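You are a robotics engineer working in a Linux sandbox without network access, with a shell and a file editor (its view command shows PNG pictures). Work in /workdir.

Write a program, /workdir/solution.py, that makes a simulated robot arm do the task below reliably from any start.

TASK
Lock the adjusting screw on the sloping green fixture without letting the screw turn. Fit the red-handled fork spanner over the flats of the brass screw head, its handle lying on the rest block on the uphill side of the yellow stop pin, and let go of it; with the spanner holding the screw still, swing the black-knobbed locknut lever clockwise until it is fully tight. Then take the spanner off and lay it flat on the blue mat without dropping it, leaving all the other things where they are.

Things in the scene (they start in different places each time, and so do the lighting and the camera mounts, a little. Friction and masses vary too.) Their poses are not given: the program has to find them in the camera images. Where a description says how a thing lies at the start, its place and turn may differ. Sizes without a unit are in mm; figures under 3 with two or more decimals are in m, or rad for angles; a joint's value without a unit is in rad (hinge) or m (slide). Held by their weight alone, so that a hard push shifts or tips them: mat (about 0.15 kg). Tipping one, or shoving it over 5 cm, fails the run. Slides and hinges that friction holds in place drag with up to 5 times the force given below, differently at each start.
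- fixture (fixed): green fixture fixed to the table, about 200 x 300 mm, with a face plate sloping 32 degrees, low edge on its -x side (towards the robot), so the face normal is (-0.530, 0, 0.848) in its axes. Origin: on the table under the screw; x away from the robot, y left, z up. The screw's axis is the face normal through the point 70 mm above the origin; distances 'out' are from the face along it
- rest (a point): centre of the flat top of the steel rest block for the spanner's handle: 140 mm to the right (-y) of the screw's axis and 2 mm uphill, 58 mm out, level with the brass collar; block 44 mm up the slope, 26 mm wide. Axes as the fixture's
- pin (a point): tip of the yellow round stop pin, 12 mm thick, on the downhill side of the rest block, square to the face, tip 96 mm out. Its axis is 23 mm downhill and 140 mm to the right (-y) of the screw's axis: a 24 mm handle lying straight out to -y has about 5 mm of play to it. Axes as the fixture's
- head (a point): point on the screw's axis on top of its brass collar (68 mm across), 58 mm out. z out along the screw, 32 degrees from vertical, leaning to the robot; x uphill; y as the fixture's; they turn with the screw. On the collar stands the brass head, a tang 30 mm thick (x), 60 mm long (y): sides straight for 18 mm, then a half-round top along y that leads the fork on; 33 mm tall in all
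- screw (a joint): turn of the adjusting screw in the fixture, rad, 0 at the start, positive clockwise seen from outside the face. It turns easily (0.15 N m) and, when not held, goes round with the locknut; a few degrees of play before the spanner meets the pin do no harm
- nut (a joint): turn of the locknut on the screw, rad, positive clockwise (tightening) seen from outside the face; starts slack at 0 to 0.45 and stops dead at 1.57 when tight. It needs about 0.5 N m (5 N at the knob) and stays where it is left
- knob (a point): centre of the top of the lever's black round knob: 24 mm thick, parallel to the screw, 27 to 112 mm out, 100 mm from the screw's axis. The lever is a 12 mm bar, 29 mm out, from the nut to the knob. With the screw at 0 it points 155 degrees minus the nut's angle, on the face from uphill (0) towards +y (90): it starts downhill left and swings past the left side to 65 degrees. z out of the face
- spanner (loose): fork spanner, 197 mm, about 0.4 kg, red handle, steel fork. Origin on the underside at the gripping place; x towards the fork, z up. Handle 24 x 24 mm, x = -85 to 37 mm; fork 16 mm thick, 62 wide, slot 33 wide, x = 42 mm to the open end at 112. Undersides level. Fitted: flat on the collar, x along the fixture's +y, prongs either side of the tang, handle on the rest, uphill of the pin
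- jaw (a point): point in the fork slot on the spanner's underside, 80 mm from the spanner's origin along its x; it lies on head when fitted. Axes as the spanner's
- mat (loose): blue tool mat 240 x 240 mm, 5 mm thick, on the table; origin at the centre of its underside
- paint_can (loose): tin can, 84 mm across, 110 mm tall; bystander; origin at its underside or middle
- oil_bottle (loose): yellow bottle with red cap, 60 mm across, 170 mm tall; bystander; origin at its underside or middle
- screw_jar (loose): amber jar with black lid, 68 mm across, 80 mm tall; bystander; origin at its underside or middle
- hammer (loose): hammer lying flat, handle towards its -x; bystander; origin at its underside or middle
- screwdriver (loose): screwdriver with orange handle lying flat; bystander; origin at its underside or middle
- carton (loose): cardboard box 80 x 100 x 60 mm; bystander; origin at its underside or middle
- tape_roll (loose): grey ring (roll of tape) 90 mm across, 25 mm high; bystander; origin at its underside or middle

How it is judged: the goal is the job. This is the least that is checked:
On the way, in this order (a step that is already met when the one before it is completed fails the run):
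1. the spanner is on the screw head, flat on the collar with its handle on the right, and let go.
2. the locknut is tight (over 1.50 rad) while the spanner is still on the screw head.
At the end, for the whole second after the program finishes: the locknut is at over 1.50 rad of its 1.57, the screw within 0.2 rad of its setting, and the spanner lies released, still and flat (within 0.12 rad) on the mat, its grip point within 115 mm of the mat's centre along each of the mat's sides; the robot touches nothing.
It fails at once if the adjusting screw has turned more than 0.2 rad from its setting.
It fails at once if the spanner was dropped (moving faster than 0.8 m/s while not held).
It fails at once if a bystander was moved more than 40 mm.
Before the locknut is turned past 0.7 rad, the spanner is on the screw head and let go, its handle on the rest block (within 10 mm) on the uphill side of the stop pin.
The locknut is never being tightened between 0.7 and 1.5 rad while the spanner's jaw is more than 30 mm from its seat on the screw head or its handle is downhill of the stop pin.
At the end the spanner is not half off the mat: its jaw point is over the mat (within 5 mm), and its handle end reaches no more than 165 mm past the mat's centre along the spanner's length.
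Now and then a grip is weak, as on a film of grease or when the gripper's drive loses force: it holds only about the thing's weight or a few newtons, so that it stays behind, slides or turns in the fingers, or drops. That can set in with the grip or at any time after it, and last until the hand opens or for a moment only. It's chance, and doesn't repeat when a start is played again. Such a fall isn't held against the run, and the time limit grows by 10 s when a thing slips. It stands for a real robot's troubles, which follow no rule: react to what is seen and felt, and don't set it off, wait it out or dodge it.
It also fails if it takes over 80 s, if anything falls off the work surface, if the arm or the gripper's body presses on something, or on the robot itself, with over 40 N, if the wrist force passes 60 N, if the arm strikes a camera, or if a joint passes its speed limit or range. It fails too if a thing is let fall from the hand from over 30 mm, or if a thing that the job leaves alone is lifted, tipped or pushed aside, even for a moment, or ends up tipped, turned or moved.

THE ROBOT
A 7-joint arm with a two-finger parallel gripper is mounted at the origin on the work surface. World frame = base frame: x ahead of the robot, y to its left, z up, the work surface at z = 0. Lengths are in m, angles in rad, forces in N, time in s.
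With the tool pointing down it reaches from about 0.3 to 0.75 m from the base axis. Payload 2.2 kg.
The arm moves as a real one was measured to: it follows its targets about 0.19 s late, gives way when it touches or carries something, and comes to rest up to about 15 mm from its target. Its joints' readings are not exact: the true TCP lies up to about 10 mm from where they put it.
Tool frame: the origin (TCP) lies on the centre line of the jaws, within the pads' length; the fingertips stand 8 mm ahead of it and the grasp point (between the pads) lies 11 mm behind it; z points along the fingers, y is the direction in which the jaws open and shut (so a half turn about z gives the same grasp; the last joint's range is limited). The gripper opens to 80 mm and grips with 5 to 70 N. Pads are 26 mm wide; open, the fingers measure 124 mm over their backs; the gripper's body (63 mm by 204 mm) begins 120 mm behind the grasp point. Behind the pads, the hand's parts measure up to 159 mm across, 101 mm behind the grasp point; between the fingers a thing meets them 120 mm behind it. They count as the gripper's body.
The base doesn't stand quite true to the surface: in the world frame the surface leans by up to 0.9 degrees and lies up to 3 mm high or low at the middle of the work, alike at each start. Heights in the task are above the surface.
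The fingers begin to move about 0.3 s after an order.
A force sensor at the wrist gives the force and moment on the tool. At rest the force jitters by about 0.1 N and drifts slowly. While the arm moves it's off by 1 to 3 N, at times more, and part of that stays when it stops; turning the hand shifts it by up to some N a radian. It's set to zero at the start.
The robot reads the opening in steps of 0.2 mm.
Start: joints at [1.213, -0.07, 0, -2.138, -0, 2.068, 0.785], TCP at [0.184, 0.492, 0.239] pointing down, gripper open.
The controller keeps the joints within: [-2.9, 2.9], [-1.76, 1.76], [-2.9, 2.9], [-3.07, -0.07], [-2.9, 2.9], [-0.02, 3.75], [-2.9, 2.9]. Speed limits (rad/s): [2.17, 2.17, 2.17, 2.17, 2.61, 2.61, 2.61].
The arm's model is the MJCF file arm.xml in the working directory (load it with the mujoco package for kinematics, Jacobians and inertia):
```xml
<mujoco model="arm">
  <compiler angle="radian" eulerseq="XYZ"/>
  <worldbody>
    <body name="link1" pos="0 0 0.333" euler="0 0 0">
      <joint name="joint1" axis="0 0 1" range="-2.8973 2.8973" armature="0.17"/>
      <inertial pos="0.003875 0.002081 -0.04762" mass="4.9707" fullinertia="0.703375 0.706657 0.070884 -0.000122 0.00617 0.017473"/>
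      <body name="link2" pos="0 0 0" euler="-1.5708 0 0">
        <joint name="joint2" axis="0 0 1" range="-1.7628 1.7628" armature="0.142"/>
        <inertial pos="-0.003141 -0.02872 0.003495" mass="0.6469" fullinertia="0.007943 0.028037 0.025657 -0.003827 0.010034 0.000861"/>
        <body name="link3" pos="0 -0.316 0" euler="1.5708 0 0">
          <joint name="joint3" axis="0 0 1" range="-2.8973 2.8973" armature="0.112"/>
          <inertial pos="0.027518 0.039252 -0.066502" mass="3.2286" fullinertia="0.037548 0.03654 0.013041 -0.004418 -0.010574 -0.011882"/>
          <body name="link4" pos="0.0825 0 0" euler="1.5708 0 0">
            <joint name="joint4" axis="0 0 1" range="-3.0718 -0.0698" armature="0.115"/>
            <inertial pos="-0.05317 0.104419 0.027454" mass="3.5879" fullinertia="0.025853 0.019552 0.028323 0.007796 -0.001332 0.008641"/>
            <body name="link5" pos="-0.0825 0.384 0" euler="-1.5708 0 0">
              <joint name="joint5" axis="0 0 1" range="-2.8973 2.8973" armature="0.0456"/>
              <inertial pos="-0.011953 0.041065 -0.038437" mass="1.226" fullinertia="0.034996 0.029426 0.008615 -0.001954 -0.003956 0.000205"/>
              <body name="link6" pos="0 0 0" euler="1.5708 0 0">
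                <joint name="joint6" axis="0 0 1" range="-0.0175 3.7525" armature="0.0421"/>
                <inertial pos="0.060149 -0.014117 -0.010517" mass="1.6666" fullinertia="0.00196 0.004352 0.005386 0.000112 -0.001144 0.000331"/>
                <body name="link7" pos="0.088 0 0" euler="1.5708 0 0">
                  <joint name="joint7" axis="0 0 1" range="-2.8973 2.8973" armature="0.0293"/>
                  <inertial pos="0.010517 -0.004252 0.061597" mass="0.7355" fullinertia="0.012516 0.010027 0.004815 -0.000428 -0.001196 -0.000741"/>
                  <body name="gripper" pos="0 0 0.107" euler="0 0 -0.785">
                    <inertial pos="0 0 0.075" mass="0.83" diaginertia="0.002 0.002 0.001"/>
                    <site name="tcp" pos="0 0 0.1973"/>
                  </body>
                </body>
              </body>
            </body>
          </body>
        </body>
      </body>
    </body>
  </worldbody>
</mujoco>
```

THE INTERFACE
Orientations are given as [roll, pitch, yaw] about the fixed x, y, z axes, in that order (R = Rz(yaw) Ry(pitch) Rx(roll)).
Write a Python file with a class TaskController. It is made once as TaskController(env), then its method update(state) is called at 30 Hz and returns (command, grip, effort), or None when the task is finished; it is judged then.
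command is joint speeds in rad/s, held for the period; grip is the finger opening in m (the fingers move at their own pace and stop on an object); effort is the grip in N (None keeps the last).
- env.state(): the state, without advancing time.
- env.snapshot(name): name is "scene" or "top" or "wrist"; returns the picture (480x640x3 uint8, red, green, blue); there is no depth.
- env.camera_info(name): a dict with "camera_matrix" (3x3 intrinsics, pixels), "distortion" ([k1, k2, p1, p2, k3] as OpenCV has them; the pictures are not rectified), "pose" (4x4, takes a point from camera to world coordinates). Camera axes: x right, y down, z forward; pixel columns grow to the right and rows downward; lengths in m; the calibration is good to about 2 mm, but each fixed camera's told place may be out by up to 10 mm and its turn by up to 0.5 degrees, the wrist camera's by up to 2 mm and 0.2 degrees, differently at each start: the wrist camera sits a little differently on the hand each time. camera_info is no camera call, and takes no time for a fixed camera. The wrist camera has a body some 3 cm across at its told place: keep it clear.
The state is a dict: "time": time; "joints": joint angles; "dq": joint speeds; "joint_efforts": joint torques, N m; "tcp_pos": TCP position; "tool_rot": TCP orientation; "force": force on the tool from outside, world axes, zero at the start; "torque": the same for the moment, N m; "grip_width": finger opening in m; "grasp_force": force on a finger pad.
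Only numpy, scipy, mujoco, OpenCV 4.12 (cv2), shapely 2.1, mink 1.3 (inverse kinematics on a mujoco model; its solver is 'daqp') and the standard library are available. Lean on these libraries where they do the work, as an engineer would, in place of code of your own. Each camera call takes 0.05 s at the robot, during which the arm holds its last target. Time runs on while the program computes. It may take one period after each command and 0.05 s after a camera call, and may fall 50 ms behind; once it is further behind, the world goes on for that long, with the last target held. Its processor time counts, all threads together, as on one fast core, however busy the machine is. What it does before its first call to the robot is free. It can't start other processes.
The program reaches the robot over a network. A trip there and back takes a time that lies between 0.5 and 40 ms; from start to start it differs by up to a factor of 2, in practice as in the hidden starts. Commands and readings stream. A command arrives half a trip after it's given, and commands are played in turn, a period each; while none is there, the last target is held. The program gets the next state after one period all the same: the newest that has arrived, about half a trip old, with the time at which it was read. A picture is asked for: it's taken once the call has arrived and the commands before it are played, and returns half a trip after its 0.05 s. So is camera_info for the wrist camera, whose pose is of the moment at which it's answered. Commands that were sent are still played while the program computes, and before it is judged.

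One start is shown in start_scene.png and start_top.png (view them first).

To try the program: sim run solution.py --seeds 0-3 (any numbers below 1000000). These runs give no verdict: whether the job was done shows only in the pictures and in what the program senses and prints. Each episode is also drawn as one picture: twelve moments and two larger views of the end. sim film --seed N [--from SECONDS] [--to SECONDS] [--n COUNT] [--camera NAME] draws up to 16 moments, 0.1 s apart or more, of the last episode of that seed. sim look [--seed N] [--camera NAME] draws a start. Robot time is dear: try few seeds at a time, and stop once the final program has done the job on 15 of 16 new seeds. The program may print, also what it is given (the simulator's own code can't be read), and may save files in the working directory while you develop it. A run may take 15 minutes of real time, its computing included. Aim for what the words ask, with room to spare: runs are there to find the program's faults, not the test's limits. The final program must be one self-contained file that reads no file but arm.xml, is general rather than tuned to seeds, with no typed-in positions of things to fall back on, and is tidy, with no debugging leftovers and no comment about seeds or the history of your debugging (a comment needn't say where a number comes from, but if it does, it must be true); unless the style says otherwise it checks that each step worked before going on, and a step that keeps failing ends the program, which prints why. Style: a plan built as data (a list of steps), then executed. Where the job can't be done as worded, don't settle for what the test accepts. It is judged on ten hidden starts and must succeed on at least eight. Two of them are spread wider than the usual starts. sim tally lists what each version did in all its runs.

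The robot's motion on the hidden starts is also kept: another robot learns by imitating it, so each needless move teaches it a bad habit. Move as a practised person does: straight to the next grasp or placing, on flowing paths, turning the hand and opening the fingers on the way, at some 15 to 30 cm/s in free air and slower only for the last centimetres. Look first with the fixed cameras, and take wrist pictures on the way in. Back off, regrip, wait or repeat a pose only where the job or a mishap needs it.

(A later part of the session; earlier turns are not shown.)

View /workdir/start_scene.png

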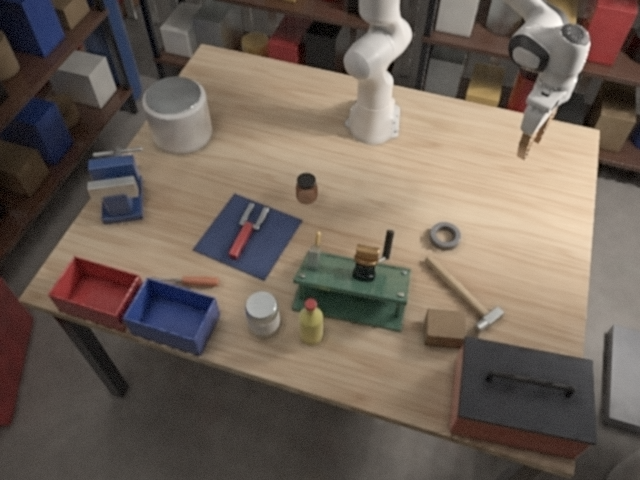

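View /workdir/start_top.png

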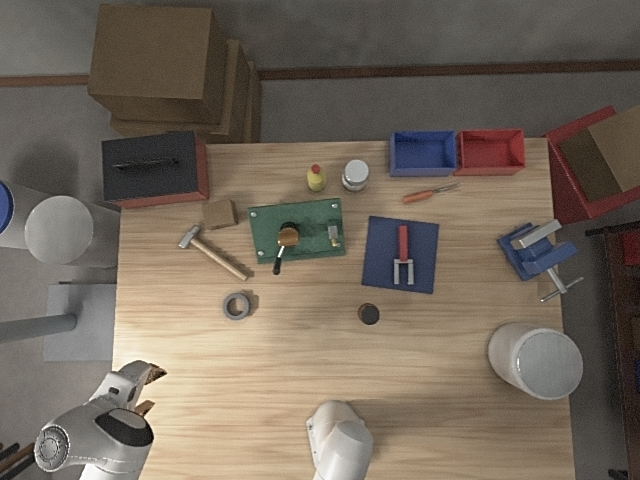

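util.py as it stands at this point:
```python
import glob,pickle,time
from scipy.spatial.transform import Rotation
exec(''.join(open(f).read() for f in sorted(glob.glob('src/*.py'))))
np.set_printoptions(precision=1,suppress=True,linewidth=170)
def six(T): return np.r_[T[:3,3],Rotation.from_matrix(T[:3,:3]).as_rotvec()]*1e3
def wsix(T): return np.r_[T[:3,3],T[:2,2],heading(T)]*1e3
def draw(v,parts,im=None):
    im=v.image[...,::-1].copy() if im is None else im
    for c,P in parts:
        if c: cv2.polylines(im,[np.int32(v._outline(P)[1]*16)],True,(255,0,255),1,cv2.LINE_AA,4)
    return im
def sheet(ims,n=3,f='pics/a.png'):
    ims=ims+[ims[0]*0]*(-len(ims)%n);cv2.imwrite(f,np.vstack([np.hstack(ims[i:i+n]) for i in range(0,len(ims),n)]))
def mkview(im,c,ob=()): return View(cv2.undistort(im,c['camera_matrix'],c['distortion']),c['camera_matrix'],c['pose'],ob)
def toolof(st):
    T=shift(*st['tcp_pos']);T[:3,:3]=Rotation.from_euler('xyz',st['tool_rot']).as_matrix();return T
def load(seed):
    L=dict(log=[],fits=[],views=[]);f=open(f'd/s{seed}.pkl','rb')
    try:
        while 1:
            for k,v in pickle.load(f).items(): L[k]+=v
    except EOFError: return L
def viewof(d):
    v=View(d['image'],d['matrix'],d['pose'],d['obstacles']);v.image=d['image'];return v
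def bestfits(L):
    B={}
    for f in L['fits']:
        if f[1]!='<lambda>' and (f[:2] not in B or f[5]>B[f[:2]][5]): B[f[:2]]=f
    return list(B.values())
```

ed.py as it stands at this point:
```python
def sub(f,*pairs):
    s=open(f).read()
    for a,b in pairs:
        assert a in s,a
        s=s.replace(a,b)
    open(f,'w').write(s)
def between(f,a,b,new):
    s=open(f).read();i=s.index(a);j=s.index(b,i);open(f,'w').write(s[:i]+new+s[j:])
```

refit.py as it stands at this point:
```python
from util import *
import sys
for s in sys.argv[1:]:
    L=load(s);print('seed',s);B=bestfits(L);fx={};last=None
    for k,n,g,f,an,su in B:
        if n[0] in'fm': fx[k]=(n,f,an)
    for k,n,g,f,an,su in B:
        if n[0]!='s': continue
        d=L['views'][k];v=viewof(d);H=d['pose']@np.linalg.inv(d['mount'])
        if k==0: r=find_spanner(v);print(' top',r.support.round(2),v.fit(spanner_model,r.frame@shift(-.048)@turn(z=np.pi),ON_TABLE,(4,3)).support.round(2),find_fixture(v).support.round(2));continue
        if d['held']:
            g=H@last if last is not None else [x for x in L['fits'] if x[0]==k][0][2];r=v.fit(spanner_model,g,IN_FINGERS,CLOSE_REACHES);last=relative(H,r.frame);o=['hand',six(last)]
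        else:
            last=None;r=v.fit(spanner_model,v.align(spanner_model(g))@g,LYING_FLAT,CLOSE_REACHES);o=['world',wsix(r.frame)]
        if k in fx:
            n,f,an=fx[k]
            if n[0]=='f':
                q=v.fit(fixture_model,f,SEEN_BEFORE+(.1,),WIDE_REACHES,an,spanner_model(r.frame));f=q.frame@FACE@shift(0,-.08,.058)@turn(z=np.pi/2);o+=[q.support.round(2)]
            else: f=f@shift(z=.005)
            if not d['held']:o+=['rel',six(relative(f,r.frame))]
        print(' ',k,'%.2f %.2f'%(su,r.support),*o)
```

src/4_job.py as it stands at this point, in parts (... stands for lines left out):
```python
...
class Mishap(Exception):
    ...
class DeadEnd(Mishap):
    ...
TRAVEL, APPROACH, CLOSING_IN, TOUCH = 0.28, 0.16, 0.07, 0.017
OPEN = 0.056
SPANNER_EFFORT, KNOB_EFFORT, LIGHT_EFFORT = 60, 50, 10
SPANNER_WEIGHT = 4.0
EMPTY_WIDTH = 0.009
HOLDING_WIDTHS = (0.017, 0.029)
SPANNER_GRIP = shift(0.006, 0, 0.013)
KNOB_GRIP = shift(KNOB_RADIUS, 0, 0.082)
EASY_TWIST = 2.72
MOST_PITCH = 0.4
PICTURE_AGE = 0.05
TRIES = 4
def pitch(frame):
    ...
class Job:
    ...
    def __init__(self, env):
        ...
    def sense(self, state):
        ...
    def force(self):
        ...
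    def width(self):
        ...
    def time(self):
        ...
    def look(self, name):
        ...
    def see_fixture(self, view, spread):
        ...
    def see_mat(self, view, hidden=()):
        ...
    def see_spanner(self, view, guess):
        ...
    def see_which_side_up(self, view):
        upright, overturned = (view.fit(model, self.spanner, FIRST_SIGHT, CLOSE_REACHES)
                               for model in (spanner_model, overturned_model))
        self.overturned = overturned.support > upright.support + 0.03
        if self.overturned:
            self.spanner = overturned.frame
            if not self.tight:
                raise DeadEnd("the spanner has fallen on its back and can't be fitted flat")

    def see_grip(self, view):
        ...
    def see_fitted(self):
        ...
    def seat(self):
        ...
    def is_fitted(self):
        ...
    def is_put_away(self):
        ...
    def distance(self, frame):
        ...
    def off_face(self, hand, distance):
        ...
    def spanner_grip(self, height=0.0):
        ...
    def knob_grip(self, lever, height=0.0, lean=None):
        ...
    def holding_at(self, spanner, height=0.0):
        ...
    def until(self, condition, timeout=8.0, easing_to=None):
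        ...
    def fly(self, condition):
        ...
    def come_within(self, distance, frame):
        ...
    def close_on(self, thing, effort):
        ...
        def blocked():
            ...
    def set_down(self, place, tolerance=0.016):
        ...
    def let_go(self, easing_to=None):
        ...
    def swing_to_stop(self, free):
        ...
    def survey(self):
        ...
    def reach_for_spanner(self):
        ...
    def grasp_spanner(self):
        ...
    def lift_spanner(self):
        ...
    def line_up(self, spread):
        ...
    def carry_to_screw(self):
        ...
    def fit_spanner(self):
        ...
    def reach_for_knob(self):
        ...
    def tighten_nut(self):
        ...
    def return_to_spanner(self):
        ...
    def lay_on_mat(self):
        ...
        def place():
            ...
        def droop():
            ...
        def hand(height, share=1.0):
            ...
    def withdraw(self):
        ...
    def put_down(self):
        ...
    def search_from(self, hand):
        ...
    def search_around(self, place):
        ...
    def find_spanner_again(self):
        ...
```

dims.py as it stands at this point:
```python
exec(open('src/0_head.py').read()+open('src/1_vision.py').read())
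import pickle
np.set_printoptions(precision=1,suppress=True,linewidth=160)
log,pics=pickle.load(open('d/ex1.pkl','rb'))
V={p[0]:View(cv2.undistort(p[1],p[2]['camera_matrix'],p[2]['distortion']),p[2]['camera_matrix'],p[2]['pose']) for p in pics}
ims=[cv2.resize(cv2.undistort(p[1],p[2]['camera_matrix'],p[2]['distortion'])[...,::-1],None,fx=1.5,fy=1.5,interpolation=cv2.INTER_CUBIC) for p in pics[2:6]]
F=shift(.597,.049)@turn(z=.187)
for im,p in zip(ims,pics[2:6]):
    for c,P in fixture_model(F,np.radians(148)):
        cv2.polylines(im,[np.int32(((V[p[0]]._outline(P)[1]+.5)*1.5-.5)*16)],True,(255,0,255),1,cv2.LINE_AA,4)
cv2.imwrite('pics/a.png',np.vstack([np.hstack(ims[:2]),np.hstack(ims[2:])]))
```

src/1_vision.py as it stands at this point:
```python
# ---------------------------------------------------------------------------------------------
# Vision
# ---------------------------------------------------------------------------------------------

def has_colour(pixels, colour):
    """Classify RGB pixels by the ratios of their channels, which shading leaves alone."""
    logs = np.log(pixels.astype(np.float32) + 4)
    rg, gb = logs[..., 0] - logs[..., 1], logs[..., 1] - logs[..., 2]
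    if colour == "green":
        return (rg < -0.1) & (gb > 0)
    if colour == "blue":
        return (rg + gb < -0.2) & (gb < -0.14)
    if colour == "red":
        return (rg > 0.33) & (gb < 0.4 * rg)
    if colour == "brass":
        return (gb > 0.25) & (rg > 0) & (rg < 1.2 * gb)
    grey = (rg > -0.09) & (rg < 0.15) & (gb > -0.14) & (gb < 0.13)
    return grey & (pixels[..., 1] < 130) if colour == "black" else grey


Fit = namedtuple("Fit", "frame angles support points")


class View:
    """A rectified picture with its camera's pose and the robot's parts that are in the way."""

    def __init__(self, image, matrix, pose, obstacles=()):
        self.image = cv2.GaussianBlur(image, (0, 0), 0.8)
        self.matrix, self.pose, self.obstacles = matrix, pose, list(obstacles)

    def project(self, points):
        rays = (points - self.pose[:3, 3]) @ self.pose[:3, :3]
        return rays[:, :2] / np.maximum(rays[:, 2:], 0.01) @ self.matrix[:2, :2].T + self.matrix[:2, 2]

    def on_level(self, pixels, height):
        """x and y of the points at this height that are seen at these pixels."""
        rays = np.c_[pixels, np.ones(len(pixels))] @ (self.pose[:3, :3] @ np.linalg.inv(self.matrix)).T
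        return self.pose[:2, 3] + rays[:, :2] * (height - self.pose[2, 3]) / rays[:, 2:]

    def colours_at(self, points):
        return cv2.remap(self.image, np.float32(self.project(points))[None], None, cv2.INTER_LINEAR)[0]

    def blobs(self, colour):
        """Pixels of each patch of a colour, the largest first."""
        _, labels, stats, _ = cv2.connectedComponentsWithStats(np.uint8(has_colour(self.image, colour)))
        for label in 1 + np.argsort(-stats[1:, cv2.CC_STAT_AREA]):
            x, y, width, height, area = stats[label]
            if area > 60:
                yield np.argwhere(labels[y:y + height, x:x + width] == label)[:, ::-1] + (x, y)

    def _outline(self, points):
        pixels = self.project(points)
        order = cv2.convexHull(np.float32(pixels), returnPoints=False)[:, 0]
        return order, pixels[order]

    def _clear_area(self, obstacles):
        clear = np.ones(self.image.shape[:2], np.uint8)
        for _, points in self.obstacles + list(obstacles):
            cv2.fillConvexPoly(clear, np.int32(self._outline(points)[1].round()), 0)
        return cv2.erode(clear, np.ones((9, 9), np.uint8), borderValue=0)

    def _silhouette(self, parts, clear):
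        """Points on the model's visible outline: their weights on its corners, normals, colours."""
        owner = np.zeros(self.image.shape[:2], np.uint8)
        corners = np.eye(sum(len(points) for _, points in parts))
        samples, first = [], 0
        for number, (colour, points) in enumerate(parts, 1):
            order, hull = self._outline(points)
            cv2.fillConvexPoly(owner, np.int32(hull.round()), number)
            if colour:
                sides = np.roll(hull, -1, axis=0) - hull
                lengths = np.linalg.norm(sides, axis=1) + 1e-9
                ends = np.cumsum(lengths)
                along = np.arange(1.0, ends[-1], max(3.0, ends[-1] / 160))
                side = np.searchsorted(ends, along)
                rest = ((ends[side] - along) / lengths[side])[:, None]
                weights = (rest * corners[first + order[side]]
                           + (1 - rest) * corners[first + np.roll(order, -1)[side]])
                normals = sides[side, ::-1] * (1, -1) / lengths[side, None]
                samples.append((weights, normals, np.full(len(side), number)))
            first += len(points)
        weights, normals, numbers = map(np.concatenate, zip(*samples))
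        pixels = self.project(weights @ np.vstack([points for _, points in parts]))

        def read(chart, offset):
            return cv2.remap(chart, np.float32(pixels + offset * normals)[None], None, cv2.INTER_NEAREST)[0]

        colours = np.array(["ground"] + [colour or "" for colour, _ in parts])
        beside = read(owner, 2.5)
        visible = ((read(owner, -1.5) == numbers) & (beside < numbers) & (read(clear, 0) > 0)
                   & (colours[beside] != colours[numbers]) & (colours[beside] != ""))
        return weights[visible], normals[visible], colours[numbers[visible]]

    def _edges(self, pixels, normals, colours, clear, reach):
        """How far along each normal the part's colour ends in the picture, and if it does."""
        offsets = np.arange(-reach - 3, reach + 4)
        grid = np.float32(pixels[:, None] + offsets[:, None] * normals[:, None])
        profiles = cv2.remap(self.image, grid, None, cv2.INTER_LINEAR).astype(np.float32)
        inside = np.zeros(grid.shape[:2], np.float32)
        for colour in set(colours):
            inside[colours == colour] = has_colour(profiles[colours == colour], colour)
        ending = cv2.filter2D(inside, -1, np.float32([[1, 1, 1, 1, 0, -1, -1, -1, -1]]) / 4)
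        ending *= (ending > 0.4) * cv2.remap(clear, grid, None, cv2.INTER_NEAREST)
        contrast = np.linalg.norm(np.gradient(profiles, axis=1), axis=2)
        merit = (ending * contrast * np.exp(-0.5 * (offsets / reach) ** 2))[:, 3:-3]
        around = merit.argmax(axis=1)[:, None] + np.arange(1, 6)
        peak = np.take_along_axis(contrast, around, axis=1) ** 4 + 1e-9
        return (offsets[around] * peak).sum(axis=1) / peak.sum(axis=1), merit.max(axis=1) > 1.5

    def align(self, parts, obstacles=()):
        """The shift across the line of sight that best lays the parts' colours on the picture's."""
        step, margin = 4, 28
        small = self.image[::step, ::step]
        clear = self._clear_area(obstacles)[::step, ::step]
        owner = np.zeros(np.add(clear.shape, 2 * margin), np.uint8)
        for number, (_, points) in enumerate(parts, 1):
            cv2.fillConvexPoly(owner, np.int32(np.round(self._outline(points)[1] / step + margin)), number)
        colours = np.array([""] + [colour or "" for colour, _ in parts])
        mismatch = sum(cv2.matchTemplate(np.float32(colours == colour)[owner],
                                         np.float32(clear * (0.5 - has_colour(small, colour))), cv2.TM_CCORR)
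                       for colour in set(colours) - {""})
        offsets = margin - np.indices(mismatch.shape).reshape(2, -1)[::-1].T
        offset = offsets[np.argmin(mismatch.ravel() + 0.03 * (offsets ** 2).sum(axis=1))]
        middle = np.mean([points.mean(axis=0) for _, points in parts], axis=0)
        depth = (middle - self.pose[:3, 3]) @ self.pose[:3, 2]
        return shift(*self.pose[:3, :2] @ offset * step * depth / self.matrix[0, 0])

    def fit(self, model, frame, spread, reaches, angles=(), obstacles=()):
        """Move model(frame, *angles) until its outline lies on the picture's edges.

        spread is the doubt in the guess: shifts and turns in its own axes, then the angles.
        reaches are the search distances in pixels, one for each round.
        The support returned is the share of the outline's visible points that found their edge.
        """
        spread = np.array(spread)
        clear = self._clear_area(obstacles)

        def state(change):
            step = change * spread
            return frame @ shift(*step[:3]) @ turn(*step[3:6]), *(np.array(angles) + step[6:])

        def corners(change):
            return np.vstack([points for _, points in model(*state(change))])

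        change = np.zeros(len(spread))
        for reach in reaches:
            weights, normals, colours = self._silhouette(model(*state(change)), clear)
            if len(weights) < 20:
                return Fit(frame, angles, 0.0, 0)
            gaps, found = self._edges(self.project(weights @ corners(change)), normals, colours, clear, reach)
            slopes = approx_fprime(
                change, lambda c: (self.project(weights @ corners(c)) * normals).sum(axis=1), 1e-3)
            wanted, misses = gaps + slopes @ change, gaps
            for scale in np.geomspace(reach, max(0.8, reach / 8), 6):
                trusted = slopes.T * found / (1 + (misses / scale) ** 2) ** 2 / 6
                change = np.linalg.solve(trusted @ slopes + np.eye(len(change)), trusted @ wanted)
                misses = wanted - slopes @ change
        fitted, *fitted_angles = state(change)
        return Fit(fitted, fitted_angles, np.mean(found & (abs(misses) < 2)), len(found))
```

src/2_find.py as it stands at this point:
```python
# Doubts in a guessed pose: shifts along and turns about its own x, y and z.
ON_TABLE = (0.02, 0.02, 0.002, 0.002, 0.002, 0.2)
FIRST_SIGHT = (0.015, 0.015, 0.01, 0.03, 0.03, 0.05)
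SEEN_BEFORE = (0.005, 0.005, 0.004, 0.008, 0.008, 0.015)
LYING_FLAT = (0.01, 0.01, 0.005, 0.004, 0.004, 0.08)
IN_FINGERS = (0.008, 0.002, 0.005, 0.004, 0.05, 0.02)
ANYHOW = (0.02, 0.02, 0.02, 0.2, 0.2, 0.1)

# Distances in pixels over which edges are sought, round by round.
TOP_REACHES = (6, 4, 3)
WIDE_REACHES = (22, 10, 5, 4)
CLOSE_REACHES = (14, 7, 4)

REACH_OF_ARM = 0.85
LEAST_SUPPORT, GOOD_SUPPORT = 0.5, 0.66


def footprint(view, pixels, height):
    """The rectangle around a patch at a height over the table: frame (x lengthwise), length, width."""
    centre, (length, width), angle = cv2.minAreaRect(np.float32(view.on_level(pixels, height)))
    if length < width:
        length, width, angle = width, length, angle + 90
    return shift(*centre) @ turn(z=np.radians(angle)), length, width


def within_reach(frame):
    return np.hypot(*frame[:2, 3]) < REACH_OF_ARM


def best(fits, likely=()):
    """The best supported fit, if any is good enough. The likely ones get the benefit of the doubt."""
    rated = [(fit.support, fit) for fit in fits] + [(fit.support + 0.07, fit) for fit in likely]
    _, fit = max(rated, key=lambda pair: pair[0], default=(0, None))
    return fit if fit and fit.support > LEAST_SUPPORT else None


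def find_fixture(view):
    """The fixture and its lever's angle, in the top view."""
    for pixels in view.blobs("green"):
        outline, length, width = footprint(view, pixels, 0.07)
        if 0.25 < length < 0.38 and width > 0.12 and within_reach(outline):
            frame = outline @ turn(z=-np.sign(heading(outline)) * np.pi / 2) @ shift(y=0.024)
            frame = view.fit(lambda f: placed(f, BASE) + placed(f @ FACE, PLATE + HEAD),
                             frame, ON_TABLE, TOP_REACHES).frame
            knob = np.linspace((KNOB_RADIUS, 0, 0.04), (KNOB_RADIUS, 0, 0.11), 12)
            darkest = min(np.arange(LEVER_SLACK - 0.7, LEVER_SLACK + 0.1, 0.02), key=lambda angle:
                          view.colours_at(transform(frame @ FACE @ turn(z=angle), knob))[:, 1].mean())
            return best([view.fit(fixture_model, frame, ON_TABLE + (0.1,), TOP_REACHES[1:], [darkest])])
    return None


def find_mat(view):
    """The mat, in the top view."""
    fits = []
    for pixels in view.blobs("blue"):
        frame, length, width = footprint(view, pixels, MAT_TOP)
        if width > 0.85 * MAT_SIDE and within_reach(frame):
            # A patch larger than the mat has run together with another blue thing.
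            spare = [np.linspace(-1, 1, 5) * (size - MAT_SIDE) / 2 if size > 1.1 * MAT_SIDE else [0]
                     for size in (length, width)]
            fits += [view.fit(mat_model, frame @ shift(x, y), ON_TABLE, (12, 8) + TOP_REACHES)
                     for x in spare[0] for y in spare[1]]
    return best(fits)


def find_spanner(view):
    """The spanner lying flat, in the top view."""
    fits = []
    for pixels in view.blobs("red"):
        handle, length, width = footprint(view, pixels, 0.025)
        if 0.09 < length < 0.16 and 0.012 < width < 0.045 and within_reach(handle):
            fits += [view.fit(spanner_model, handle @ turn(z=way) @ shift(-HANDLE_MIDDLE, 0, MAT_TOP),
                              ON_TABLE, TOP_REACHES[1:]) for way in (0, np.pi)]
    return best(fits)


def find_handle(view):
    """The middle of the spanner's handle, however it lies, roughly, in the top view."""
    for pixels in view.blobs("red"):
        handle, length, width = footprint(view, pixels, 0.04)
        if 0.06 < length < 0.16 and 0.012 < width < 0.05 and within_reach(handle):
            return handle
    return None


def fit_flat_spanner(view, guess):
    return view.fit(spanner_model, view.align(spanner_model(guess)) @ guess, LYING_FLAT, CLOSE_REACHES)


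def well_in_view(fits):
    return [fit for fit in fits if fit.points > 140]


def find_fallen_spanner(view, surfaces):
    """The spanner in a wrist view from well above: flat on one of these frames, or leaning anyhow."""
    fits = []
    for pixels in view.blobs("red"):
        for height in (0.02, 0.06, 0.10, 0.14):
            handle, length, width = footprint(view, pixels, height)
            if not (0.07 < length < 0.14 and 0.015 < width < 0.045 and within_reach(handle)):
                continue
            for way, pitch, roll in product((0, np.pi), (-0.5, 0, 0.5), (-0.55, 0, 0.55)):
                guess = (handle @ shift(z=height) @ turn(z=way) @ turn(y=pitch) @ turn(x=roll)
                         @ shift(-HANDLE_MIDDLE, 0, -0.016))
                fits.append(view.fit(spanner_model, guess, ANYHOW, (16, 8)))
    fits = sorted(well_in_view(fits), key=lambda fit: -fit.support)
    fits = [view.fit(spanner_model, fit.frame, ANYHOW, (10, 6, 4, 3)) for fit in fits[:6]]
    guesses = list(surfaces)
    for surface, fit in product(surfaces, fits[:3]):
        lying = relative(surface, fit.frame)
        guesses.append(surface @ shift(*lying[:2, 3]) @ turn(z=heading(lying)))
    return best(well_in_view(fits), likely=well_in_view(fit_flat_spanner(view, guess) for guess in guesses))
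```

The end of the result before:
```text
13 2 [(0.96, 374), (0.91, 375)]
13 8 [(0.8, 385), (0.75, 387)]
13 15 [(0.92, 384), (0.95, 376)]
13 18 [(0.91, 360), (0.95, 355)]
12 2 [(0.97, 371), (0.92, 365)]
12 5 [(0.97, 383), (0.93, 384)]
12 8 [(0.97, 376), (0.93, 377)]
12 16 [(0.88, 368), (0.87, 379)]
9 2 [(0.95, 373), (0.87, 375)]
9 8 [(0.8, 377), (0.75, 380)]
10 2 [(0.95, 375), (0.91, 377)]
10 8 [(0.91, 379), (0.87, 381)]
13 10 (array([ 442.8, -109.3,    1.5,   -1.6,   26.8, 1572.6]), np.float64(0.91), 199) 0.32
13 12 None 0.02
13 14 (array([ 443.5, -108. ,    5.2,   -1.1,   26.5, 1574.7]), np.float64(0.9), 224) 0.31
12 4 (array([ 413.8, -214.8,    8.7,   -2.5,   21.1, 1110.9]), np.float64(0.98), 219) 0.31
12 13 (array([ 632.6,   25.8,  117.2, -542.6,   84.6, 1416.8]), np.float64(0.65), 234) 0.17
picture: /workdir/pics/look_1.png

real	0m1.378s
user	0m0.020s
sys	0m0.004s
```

```bash
cd /workdir; sed -i 's/upright.support + 0.03/upright.support + 0.01/' src/4_job.py; mkdir -p d/look; for s in $(seq 100 159); do p=$(sim look --seed $s --camera top | awk '{print $2}'); mv $p d/look/$s.png; done
cat > t3.py <<'E'
from util import *
C=[pickle.load(open(f,'rb'))['top'][1] for f in glob.glob('d/cap*')];c=dict(C[0]);P=np.mean([x['pose'] for x in C],0);P[:3,:3]=Rotation.from_matrix(P[:3,:3]).as_matrix();c['pose']=P;R=[];ims=[]
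for f in sorted(glob.glob('d/look/*')):
    im=cv2.imread(f)[...,::-1].copy();assert im.shape==(480,640,3),im.shape
    v=mkview(im,c);r=[g(v) for g in (find_fixture,find_mat,find_spanner)]
    if None in r: print(f,[x is None for x in r]);ims.append((0,im[...,::-1].copy()));continue
    R.append(np.r_[int(f[-7:-4]),wsix(r[0].frame)[[0,1,5]],np.degrees(r[0].angles),wsix(r[1].frame)[:2],wsix(r[2].frame)[:2],twist(r[2].frame),[x.support*100 for x in r]])
    ims.append((min(x.support for x in r),draw(v,fixture_model(r[0].frame,*r[0].angles)+mat_model(r[1].frame)+spanner_model(r[2].frame))))
R=np.array(R);print(len(R));print(R.min(0));print(R.max(0));print(R[R.argmin(0),0]);print(R[R.argmax(0),0]);sheet([i for _,i in sorted(ims,key=lambda a:a[0])[:6]])
E
OPENBLAS_NUM_THREADS=1 python t3.py
```

View /workdir/pics/a.png

```text
d/look/100.png [False, True, False]
d/look/102.png [False, True, False]
d/look/116.png [False, True, False]
d/look/125.png [False, True, False]
d/look/134.png [False, True, False]
d/look/136.png [False, True, False]
d/look/138.png [False, True, False]
d/look/143.png [False, True, False]
d/look/144.png [True, True, False]
d/look/151.png [True, True, False]
50
[ 101.   504.6  -47.8 -206.7  129.   366.6 -427.   358.7 -457.2   -3.1   50.8   59.1   81.7]
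[ 159.   709.8  230.7  210.1  155.5  638.  -182.7  625.8 -178.7    2.6   97.6   97.9  100. ]
[101. 130. 149. 112. 148. 156. 101. 156. 101. 106. 153. 122. 122.]
[159. 123. 104. 126. 117. 103. 128. 103. 113. 123. 154. 108. 101.]
```

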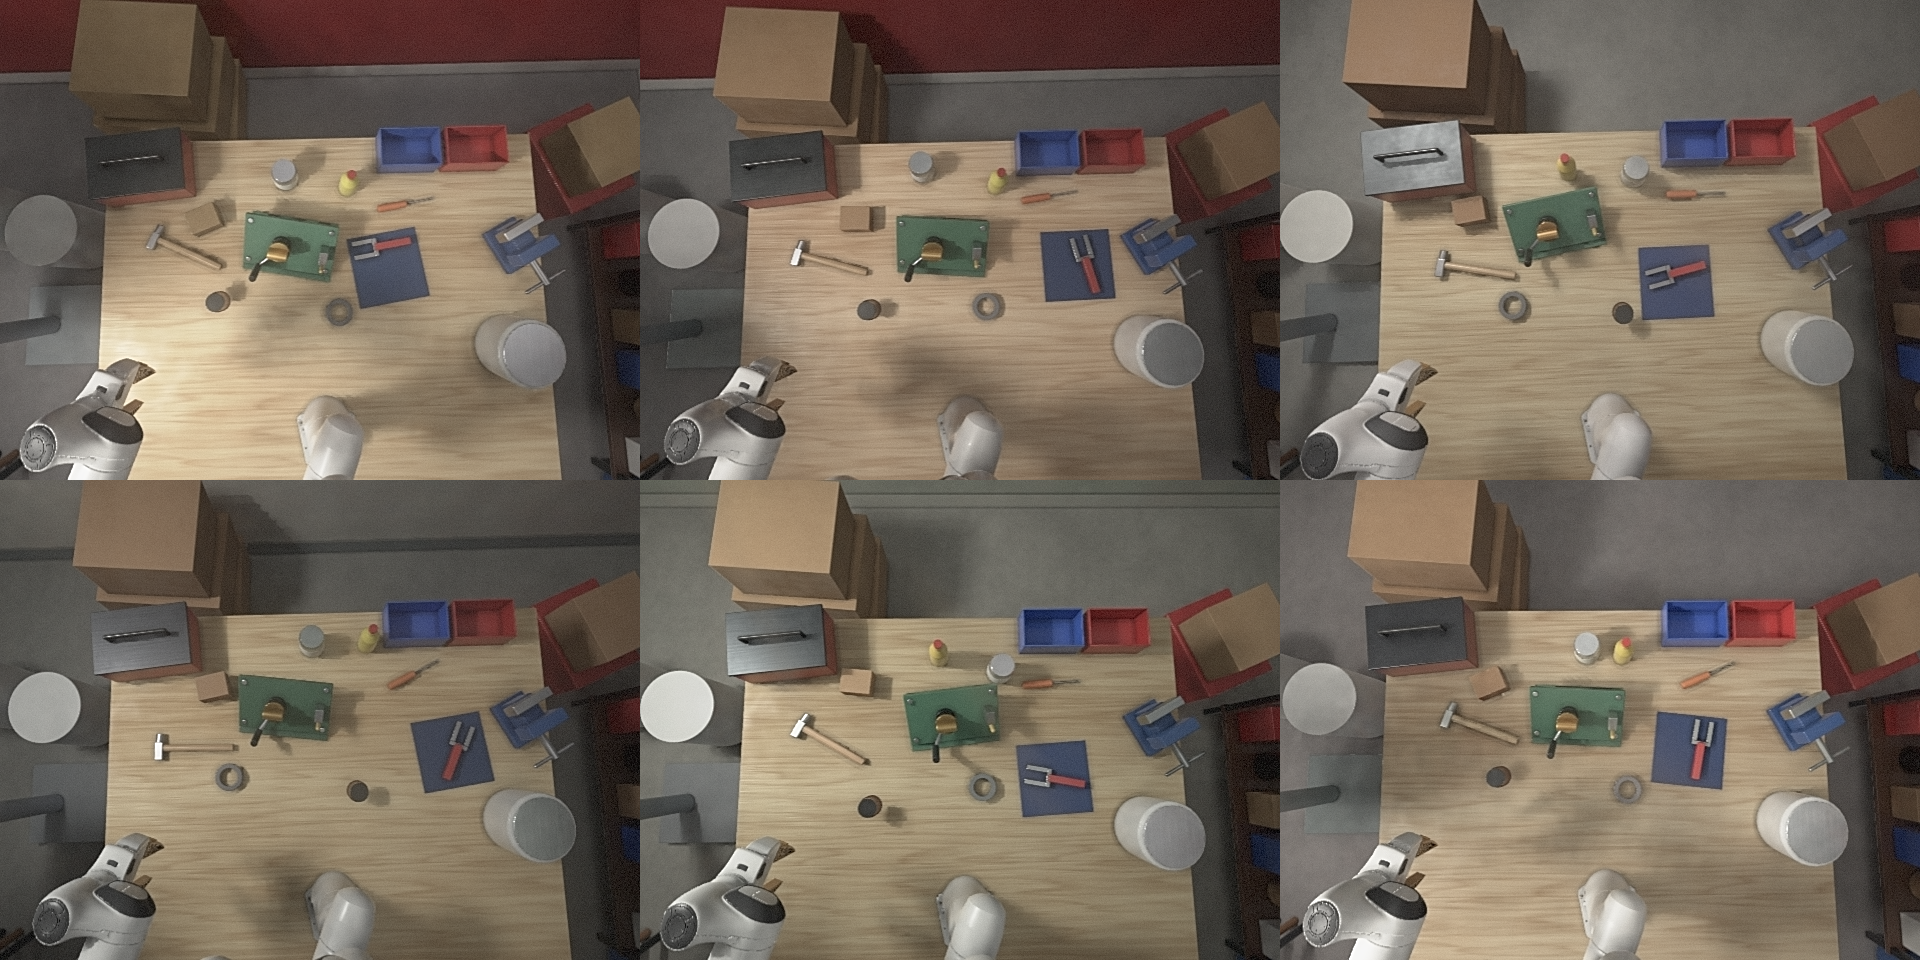

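```bash
cd /workdir; cat > t4.py <<'E'
exec(open('t3.py').read().split('for f in sorted')[0])
print([x['pose'][2,3].round(3) for x in C])
for s in (100,102,116,125,144,151,153,122):
    v=mkview(cv2.imread(f'd/look/{s}.png')[...,::-1].copy(),c)
    for px in v.blobs('blue'):
        fr,l,w=footprint(v,px,.005)
        if w>.17 and within_reach(fr):
            a=v.fit(mat_model,fr,ON_TABLE,(12,8)+TOP_REACHES);b=v.fit(mat_model,fr,(.02,.02,.1,.002,.002,.2),(12,8)+TOP_REACHES);L=np.log(v.image[px[:,1],px[:,0]]+4.)
            print(s,'%.3f %.3f sup %.2f freez %.2f z=%.3f'%(l,w,a.support,b.support,b.frame[2,3]),'rg,gb x100',-100*np.median(np.diff(L),0))
            P=mat_model(a.frame);clear=v._clear_area([]);W,no,co=v._silhouette(P,clear);p=v.project(W@P[0][1]);g,ok=v._edges(p,no,co,clear,3);print('   found %.2f gap %.2f'%(ok.mean(),np.median(g[ok])))
    o=v.image[...,::-1].copy()
    for n,k in (('blue',(255,0,0)),('green',(0,255,0)),('red',(0,0,255))): m=has_colour(v.image,n);o[m]=o[m]//2+np.uint8(k)//2
    ims.append(cv2.resize(o[170:350,220:520],None,fx=3,fy=3,interpolation=0))
sheet([ims[i] for i in (0,1,4,5)],2)
E
python t4.py
```

View /workdir/pics/a.png

```text
[np.float64(1.243), np.float64(1.268), np.float64(1.254), np.float64(1.268), np.float64(1.248), np.float64(1.258), np.float64(1.24), np.float64(1.26)]
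153 0.220 0.217 sup 0.85 freez 0.87 z=-0.020 rg,gb x100 [ -7.4 -21.1]
   found 0.84 gap -0.51
122 0.214 0.213 sup 0.59 freez 0.64 z=-0.011 rg,gb x100 [ -4.  -17.8]
   found 0.58 gap -0.25
```

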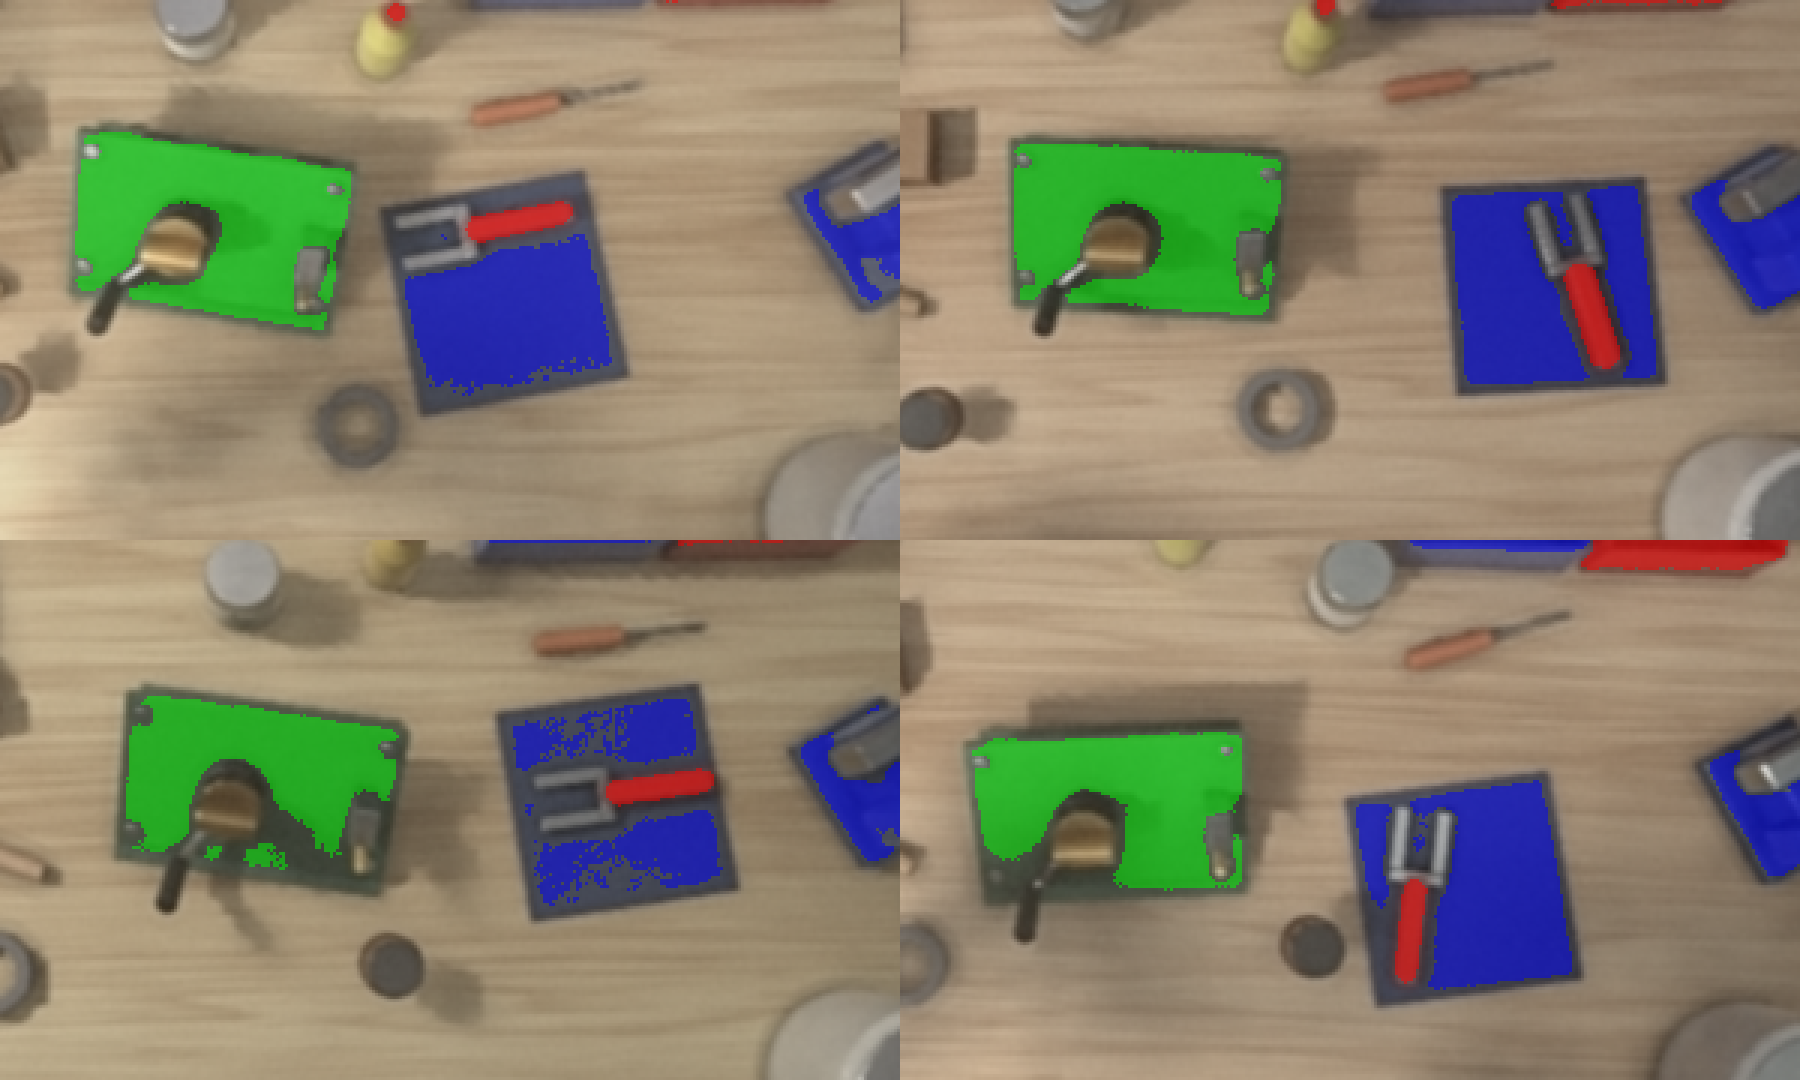

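```bash
cd /workdir; cat > t5.py <<'E'
exec(open('t3.py').read().split('for f in sorted')[0])
ch=lambda p:-100*np.diff(np.log(p+4.),axis=-1)
def grid(F,xs,ys,z): return transform(F,np.array([(x,y,z) for x in np.linspace(*xs,14) for y in np.linspace(*ys,6)]))
def cols(v,P):
    p=v.project(P);cl=cv2.remap(v._clear_area([]),np.float32(p)[None],None,cv2.INTER_NEAREST)[0]>0;return ch(v.colours_at(P))[cl]
K=dict(wood=(60,160,220),mat=(255,0,0),green=(0,170,0),red=(0,0,255),steel=(90,90,90))
def canvas():
    im=np.full((640,640,3),255,np.uint8)
    for a in range(-60,100,10): cv2.line(im,(260+4*a,0),(260+4*a,640),(225 if a else 0,)*3);cv2.line(im,(0,320-5*a),(640,320-5*a),(225 if a else 0,)*3)
    return im
def put(im,n,C):
    for a,b in C[::3]: cv2.circle(im,(int(260+4*a),int(320-5*b)),1,K[n],-1)
A,B,W=canvas(),canvas(),canvas();WW=[]
for f in sorted(glob.glob('d/look/*')):
    v=mkview(cv2.imread(f)[...,::-1].copy(),c);S=find_spanner(v).frame;F=find_fixture(v)
    D=dict(wood=cols(v,grid(np.eye(4),(.17,.26),(-.3,.25),0)),red=cols(v,grid(S,(-.07,.02),(-.004,.004),.024)),steel=cols(v,grid(S,(.05,.1),(.022,.025),.016)),mat=min((cols(v,grid(S,(-.02,.04),(.04*k,.06*k),0)) for k in (1,-1)),key=np.sum))
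    if F: D['green']=cols(v,grid(F.frame@FACE,(-.08,.08),(-.11,-.05),0))
    w=np.median(D['wood'],0);WW.append(np.r_[int(f[-7:-4]),w])
    for n,C in D.items(): put(A,n,C);put(B,n,C-w+(11,20))
for s in range(2,14):
    L=load(s)
    for k,n,g,f,an,su in bestfits(L):
        if k==0 or su<.7 or su==1: continue
        v=viewof(L['views'][k])
        if n[0]=='s': put(W,'red',cols(v,grid(f,(-.07,.02),(-.006,.006),.024))[::2]);put(W,'steel',cols(v,grid(f,(.05,.1),(.021,.027),.016))[::2])
        if n[0]=='f': put(W,'green',cols(v,grid(f@FACE,(.07,.085),(-.12,-.02),0))[::2]);put(W,'green',cols(v,grid(f,(-.091,-.08),(-.15,0),.012))[::2])
        if n[0]=='m': put(W,'mat',cols(v,grid(f,(-.11,.11),(.1,.115),.005)));put(W,'wood',cols(v,grid(f,(-.11,.11),(.125,.14),0)))
WW=np.array(WW);print(WW.mean(0),WW[WW.argmin(0)[1:]],WW[WW.argmax(0)[1:]],WW[[0,2,44,51]],sep='\n');sheet([A,B,W])
E
python t5.py
```

View /workdir/pics/a.png

```text
[129.5  11.2  19.6]
[[147.    7.7  20.1]
 [138.   10.5  17.2]]
[[156.   14.5  17.5]
 [107.    8.6  22.7]]
[[100.   11.4  19.5]
 [102.   14.3  18.4]
 [144.    9.5  21. ]
 [151.   12.9  17.6]]
```

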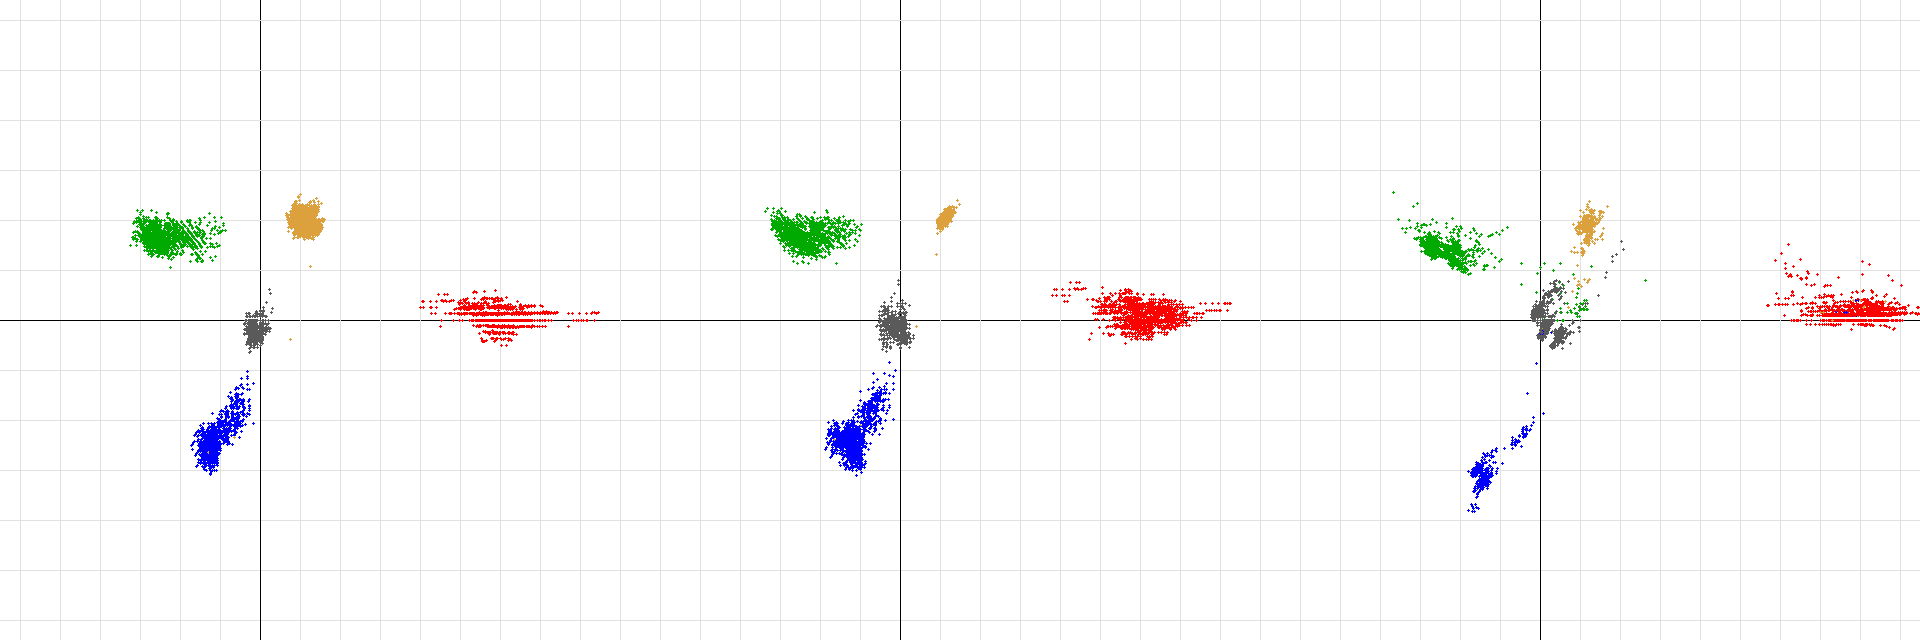

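```bash
cd /workdir; python - <<'E'
from ed import *
between('src/1_vision.py','    if colour == "green":','\n\nFit =','''    green = (rg < -0.02) & (gb > 0.04) & (gb - rg > 0.12)
    if colour == "green":
        return green
    if colour == "blue":
        return (gb < -0.05) & (rg + gb < -0.07)
    if colour == "red":
        return (rg > 0.24) & (gb < 0.35 * rg)
    if colour == "brass":
        return (gb > 0.24) & (rg > 0) & (rg < 1.2 * gb)
    grey = (rg > -0.09) & (rg < 0.15) & (abs(gb) < 0.13) & (rg + gb > -0.16) & ~green
    return grey & (pixels[..., 1] < 130) if colour == "black" else grey
''')
between('src/2_find.py','def find_mat','def find_spanner','''def find_mat(view):
    """The mat, in the top view: the square on the table with the most blue in it and the least around it."""
    cell, radius = 0.006, 32
    xs, ys = np.mgrid[0:REACH_OF_ARM:cell, -REACH_OF_ARM:REACH_OF_ARM:cell]
    pixels = view.project(np.c_[xs.ravel(), ys.ravel(), np.full(xs.size, MAT_TOP)])
    table = cv2.remap(view.image, np.float32(pixels).reshape(*xs.shape, 2), None, cv2.INTER_LINEAR)
    blue = np.float32(has_colour(table, "blue"))
    u, v = cell * np.mgrid[-radius:radius + 1, -radius:radius + 1]

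    def match(angle):
        out = np.maximum(abs(u * np.cos(angle) + v * np.sin(angle)), abs(v * np.cos(angle) - u * np.sin(angle)))
        scores = cv2.filter2D(blue, -1, 2.0 * (out < MAT_SIDE / 2) - (out < MAT_SIDE / 2 + 0.015))
        return scores.max(), xs.flat[scores.argmax()], ys.flat[scores.argmax()], angle

    _, x, y, angle = max(map(match, np.radians(np.arange(0, 90, 7.5))))
    return best([view.fit(mat_model, shift(x, y) @ turn(z=angle), ON_TABLE, (10,) + TOP_REACHES)])


''')
E
cat > t6.py <<'E'
exec(open('t3.py').read().split('for f in sorted')[0])
ref={}
for sat,tint in ((1,(1,1,1)),(.75,(1,1,1)),(1.3,(1,1,1)),(1,(1.03,1,.97)),(1,(.97,1,1.03)),(1,(1,.97,1)),(1,(1,1.03,1))):
    bad=[];S=[];t=time.time()
    for f in sorted(glob.glob('d/look/*')):
        im=cv2.imread(f)[...,::-1].astype(np.float32);g=im.mean(2,keepdims=True);v=mkview(np.uint8(((g+sat*(im-g))*tint+.5).clip(0,255)),c)
        r=[g(v) for g in (find_fixture,find_mat,find_spanner)]
        if None in r: bad.append((f[-7:-4],''.join(n for n,x in zip('fms',r) if x is None)));continue
        x=np.r_[[a.frame[:2,3]*100 for a in r][0],r[1].frame[:2,3]*100,r[2].frame[:2,3]*100,r[0].frame[1,0]*20,r[2].frame[:2,0]*10,r[0].angles[0]*8]
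        if abs(x-ref.setdefault(f,x)).max()>1: bad.append((f[-7:-4],'moved',int(abs(x-ref[f]).argmax())))
        S.append([a.support*100 for a in r])
    print(sat,tint,'min support',np.min(S,0),bad,'%.3f s'%((time.time()-t)/60))
E
OPENBLAS_NUM_THREADS=1 python t6.py; python refit.py 6 9 10 11 | awk '/seed/{printf "\n"} {printf "%s>%s ",$2,$3}'
```

```text
1 (1, 1, 1) min support [69.4 73.1 73.4] [] 0.068 s
0.75 (1, 1, 1) min support [63.3 73.1 55.4] [('144', 's')] 0.069 s
1.3 (1, 1, 1) min support [64.5 78.5 82.8] [] 0.066 s
1 (1.03, 1, 0.97) min support [63.5 73.1 56.1] [('144', 's')] 0.066 s
1 (0.97, 1, 1.03) min support [70.4 78.5 84.4] [] 0.066 s
1 (1, 0.97, 1) min support [64.2 73.1 84.4] [] 0.070 s
1 (1, 1.03, 1) min support [65.6 73.1 73.4] [] 0.072 s

6> 0.97>0.45 1.00>0.98 0.97>0.97 0.88>0.87 0.81>0.79 0.88>0.89 0.93>0.93 0.97>0.94 0.91>0.92 0.88>0.88 0.86>0.87 0.98>0.98 
9> 0.98>0.46 0.98>0.99 0.94>0.94 0.92>0.89 0.72>0.74 0.86>0.79 0.87>0.88 0.71>0.71 0.77>0.76 0.74>0.72 0.86>0.86 0.97>0.98 
10> 0.97>0.53 0.98>0.98 0.95>0.95 0.86>0.85 0.73>0.72 0.71>0.70 0.89>0.89 0.91>0.93 0.90>0.89 0.79>0.77 0.78>0.77 0.96>0.95 
11> 1.0>0.48 0.98>0.99 0.98>0.98 0.93>0.95 0.88>0.86 0.90>0.89 0.90>0.90 0.82>0.82 0.91>0.91 0.89>0.89 0.88>0.89 0.98>0.98
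```

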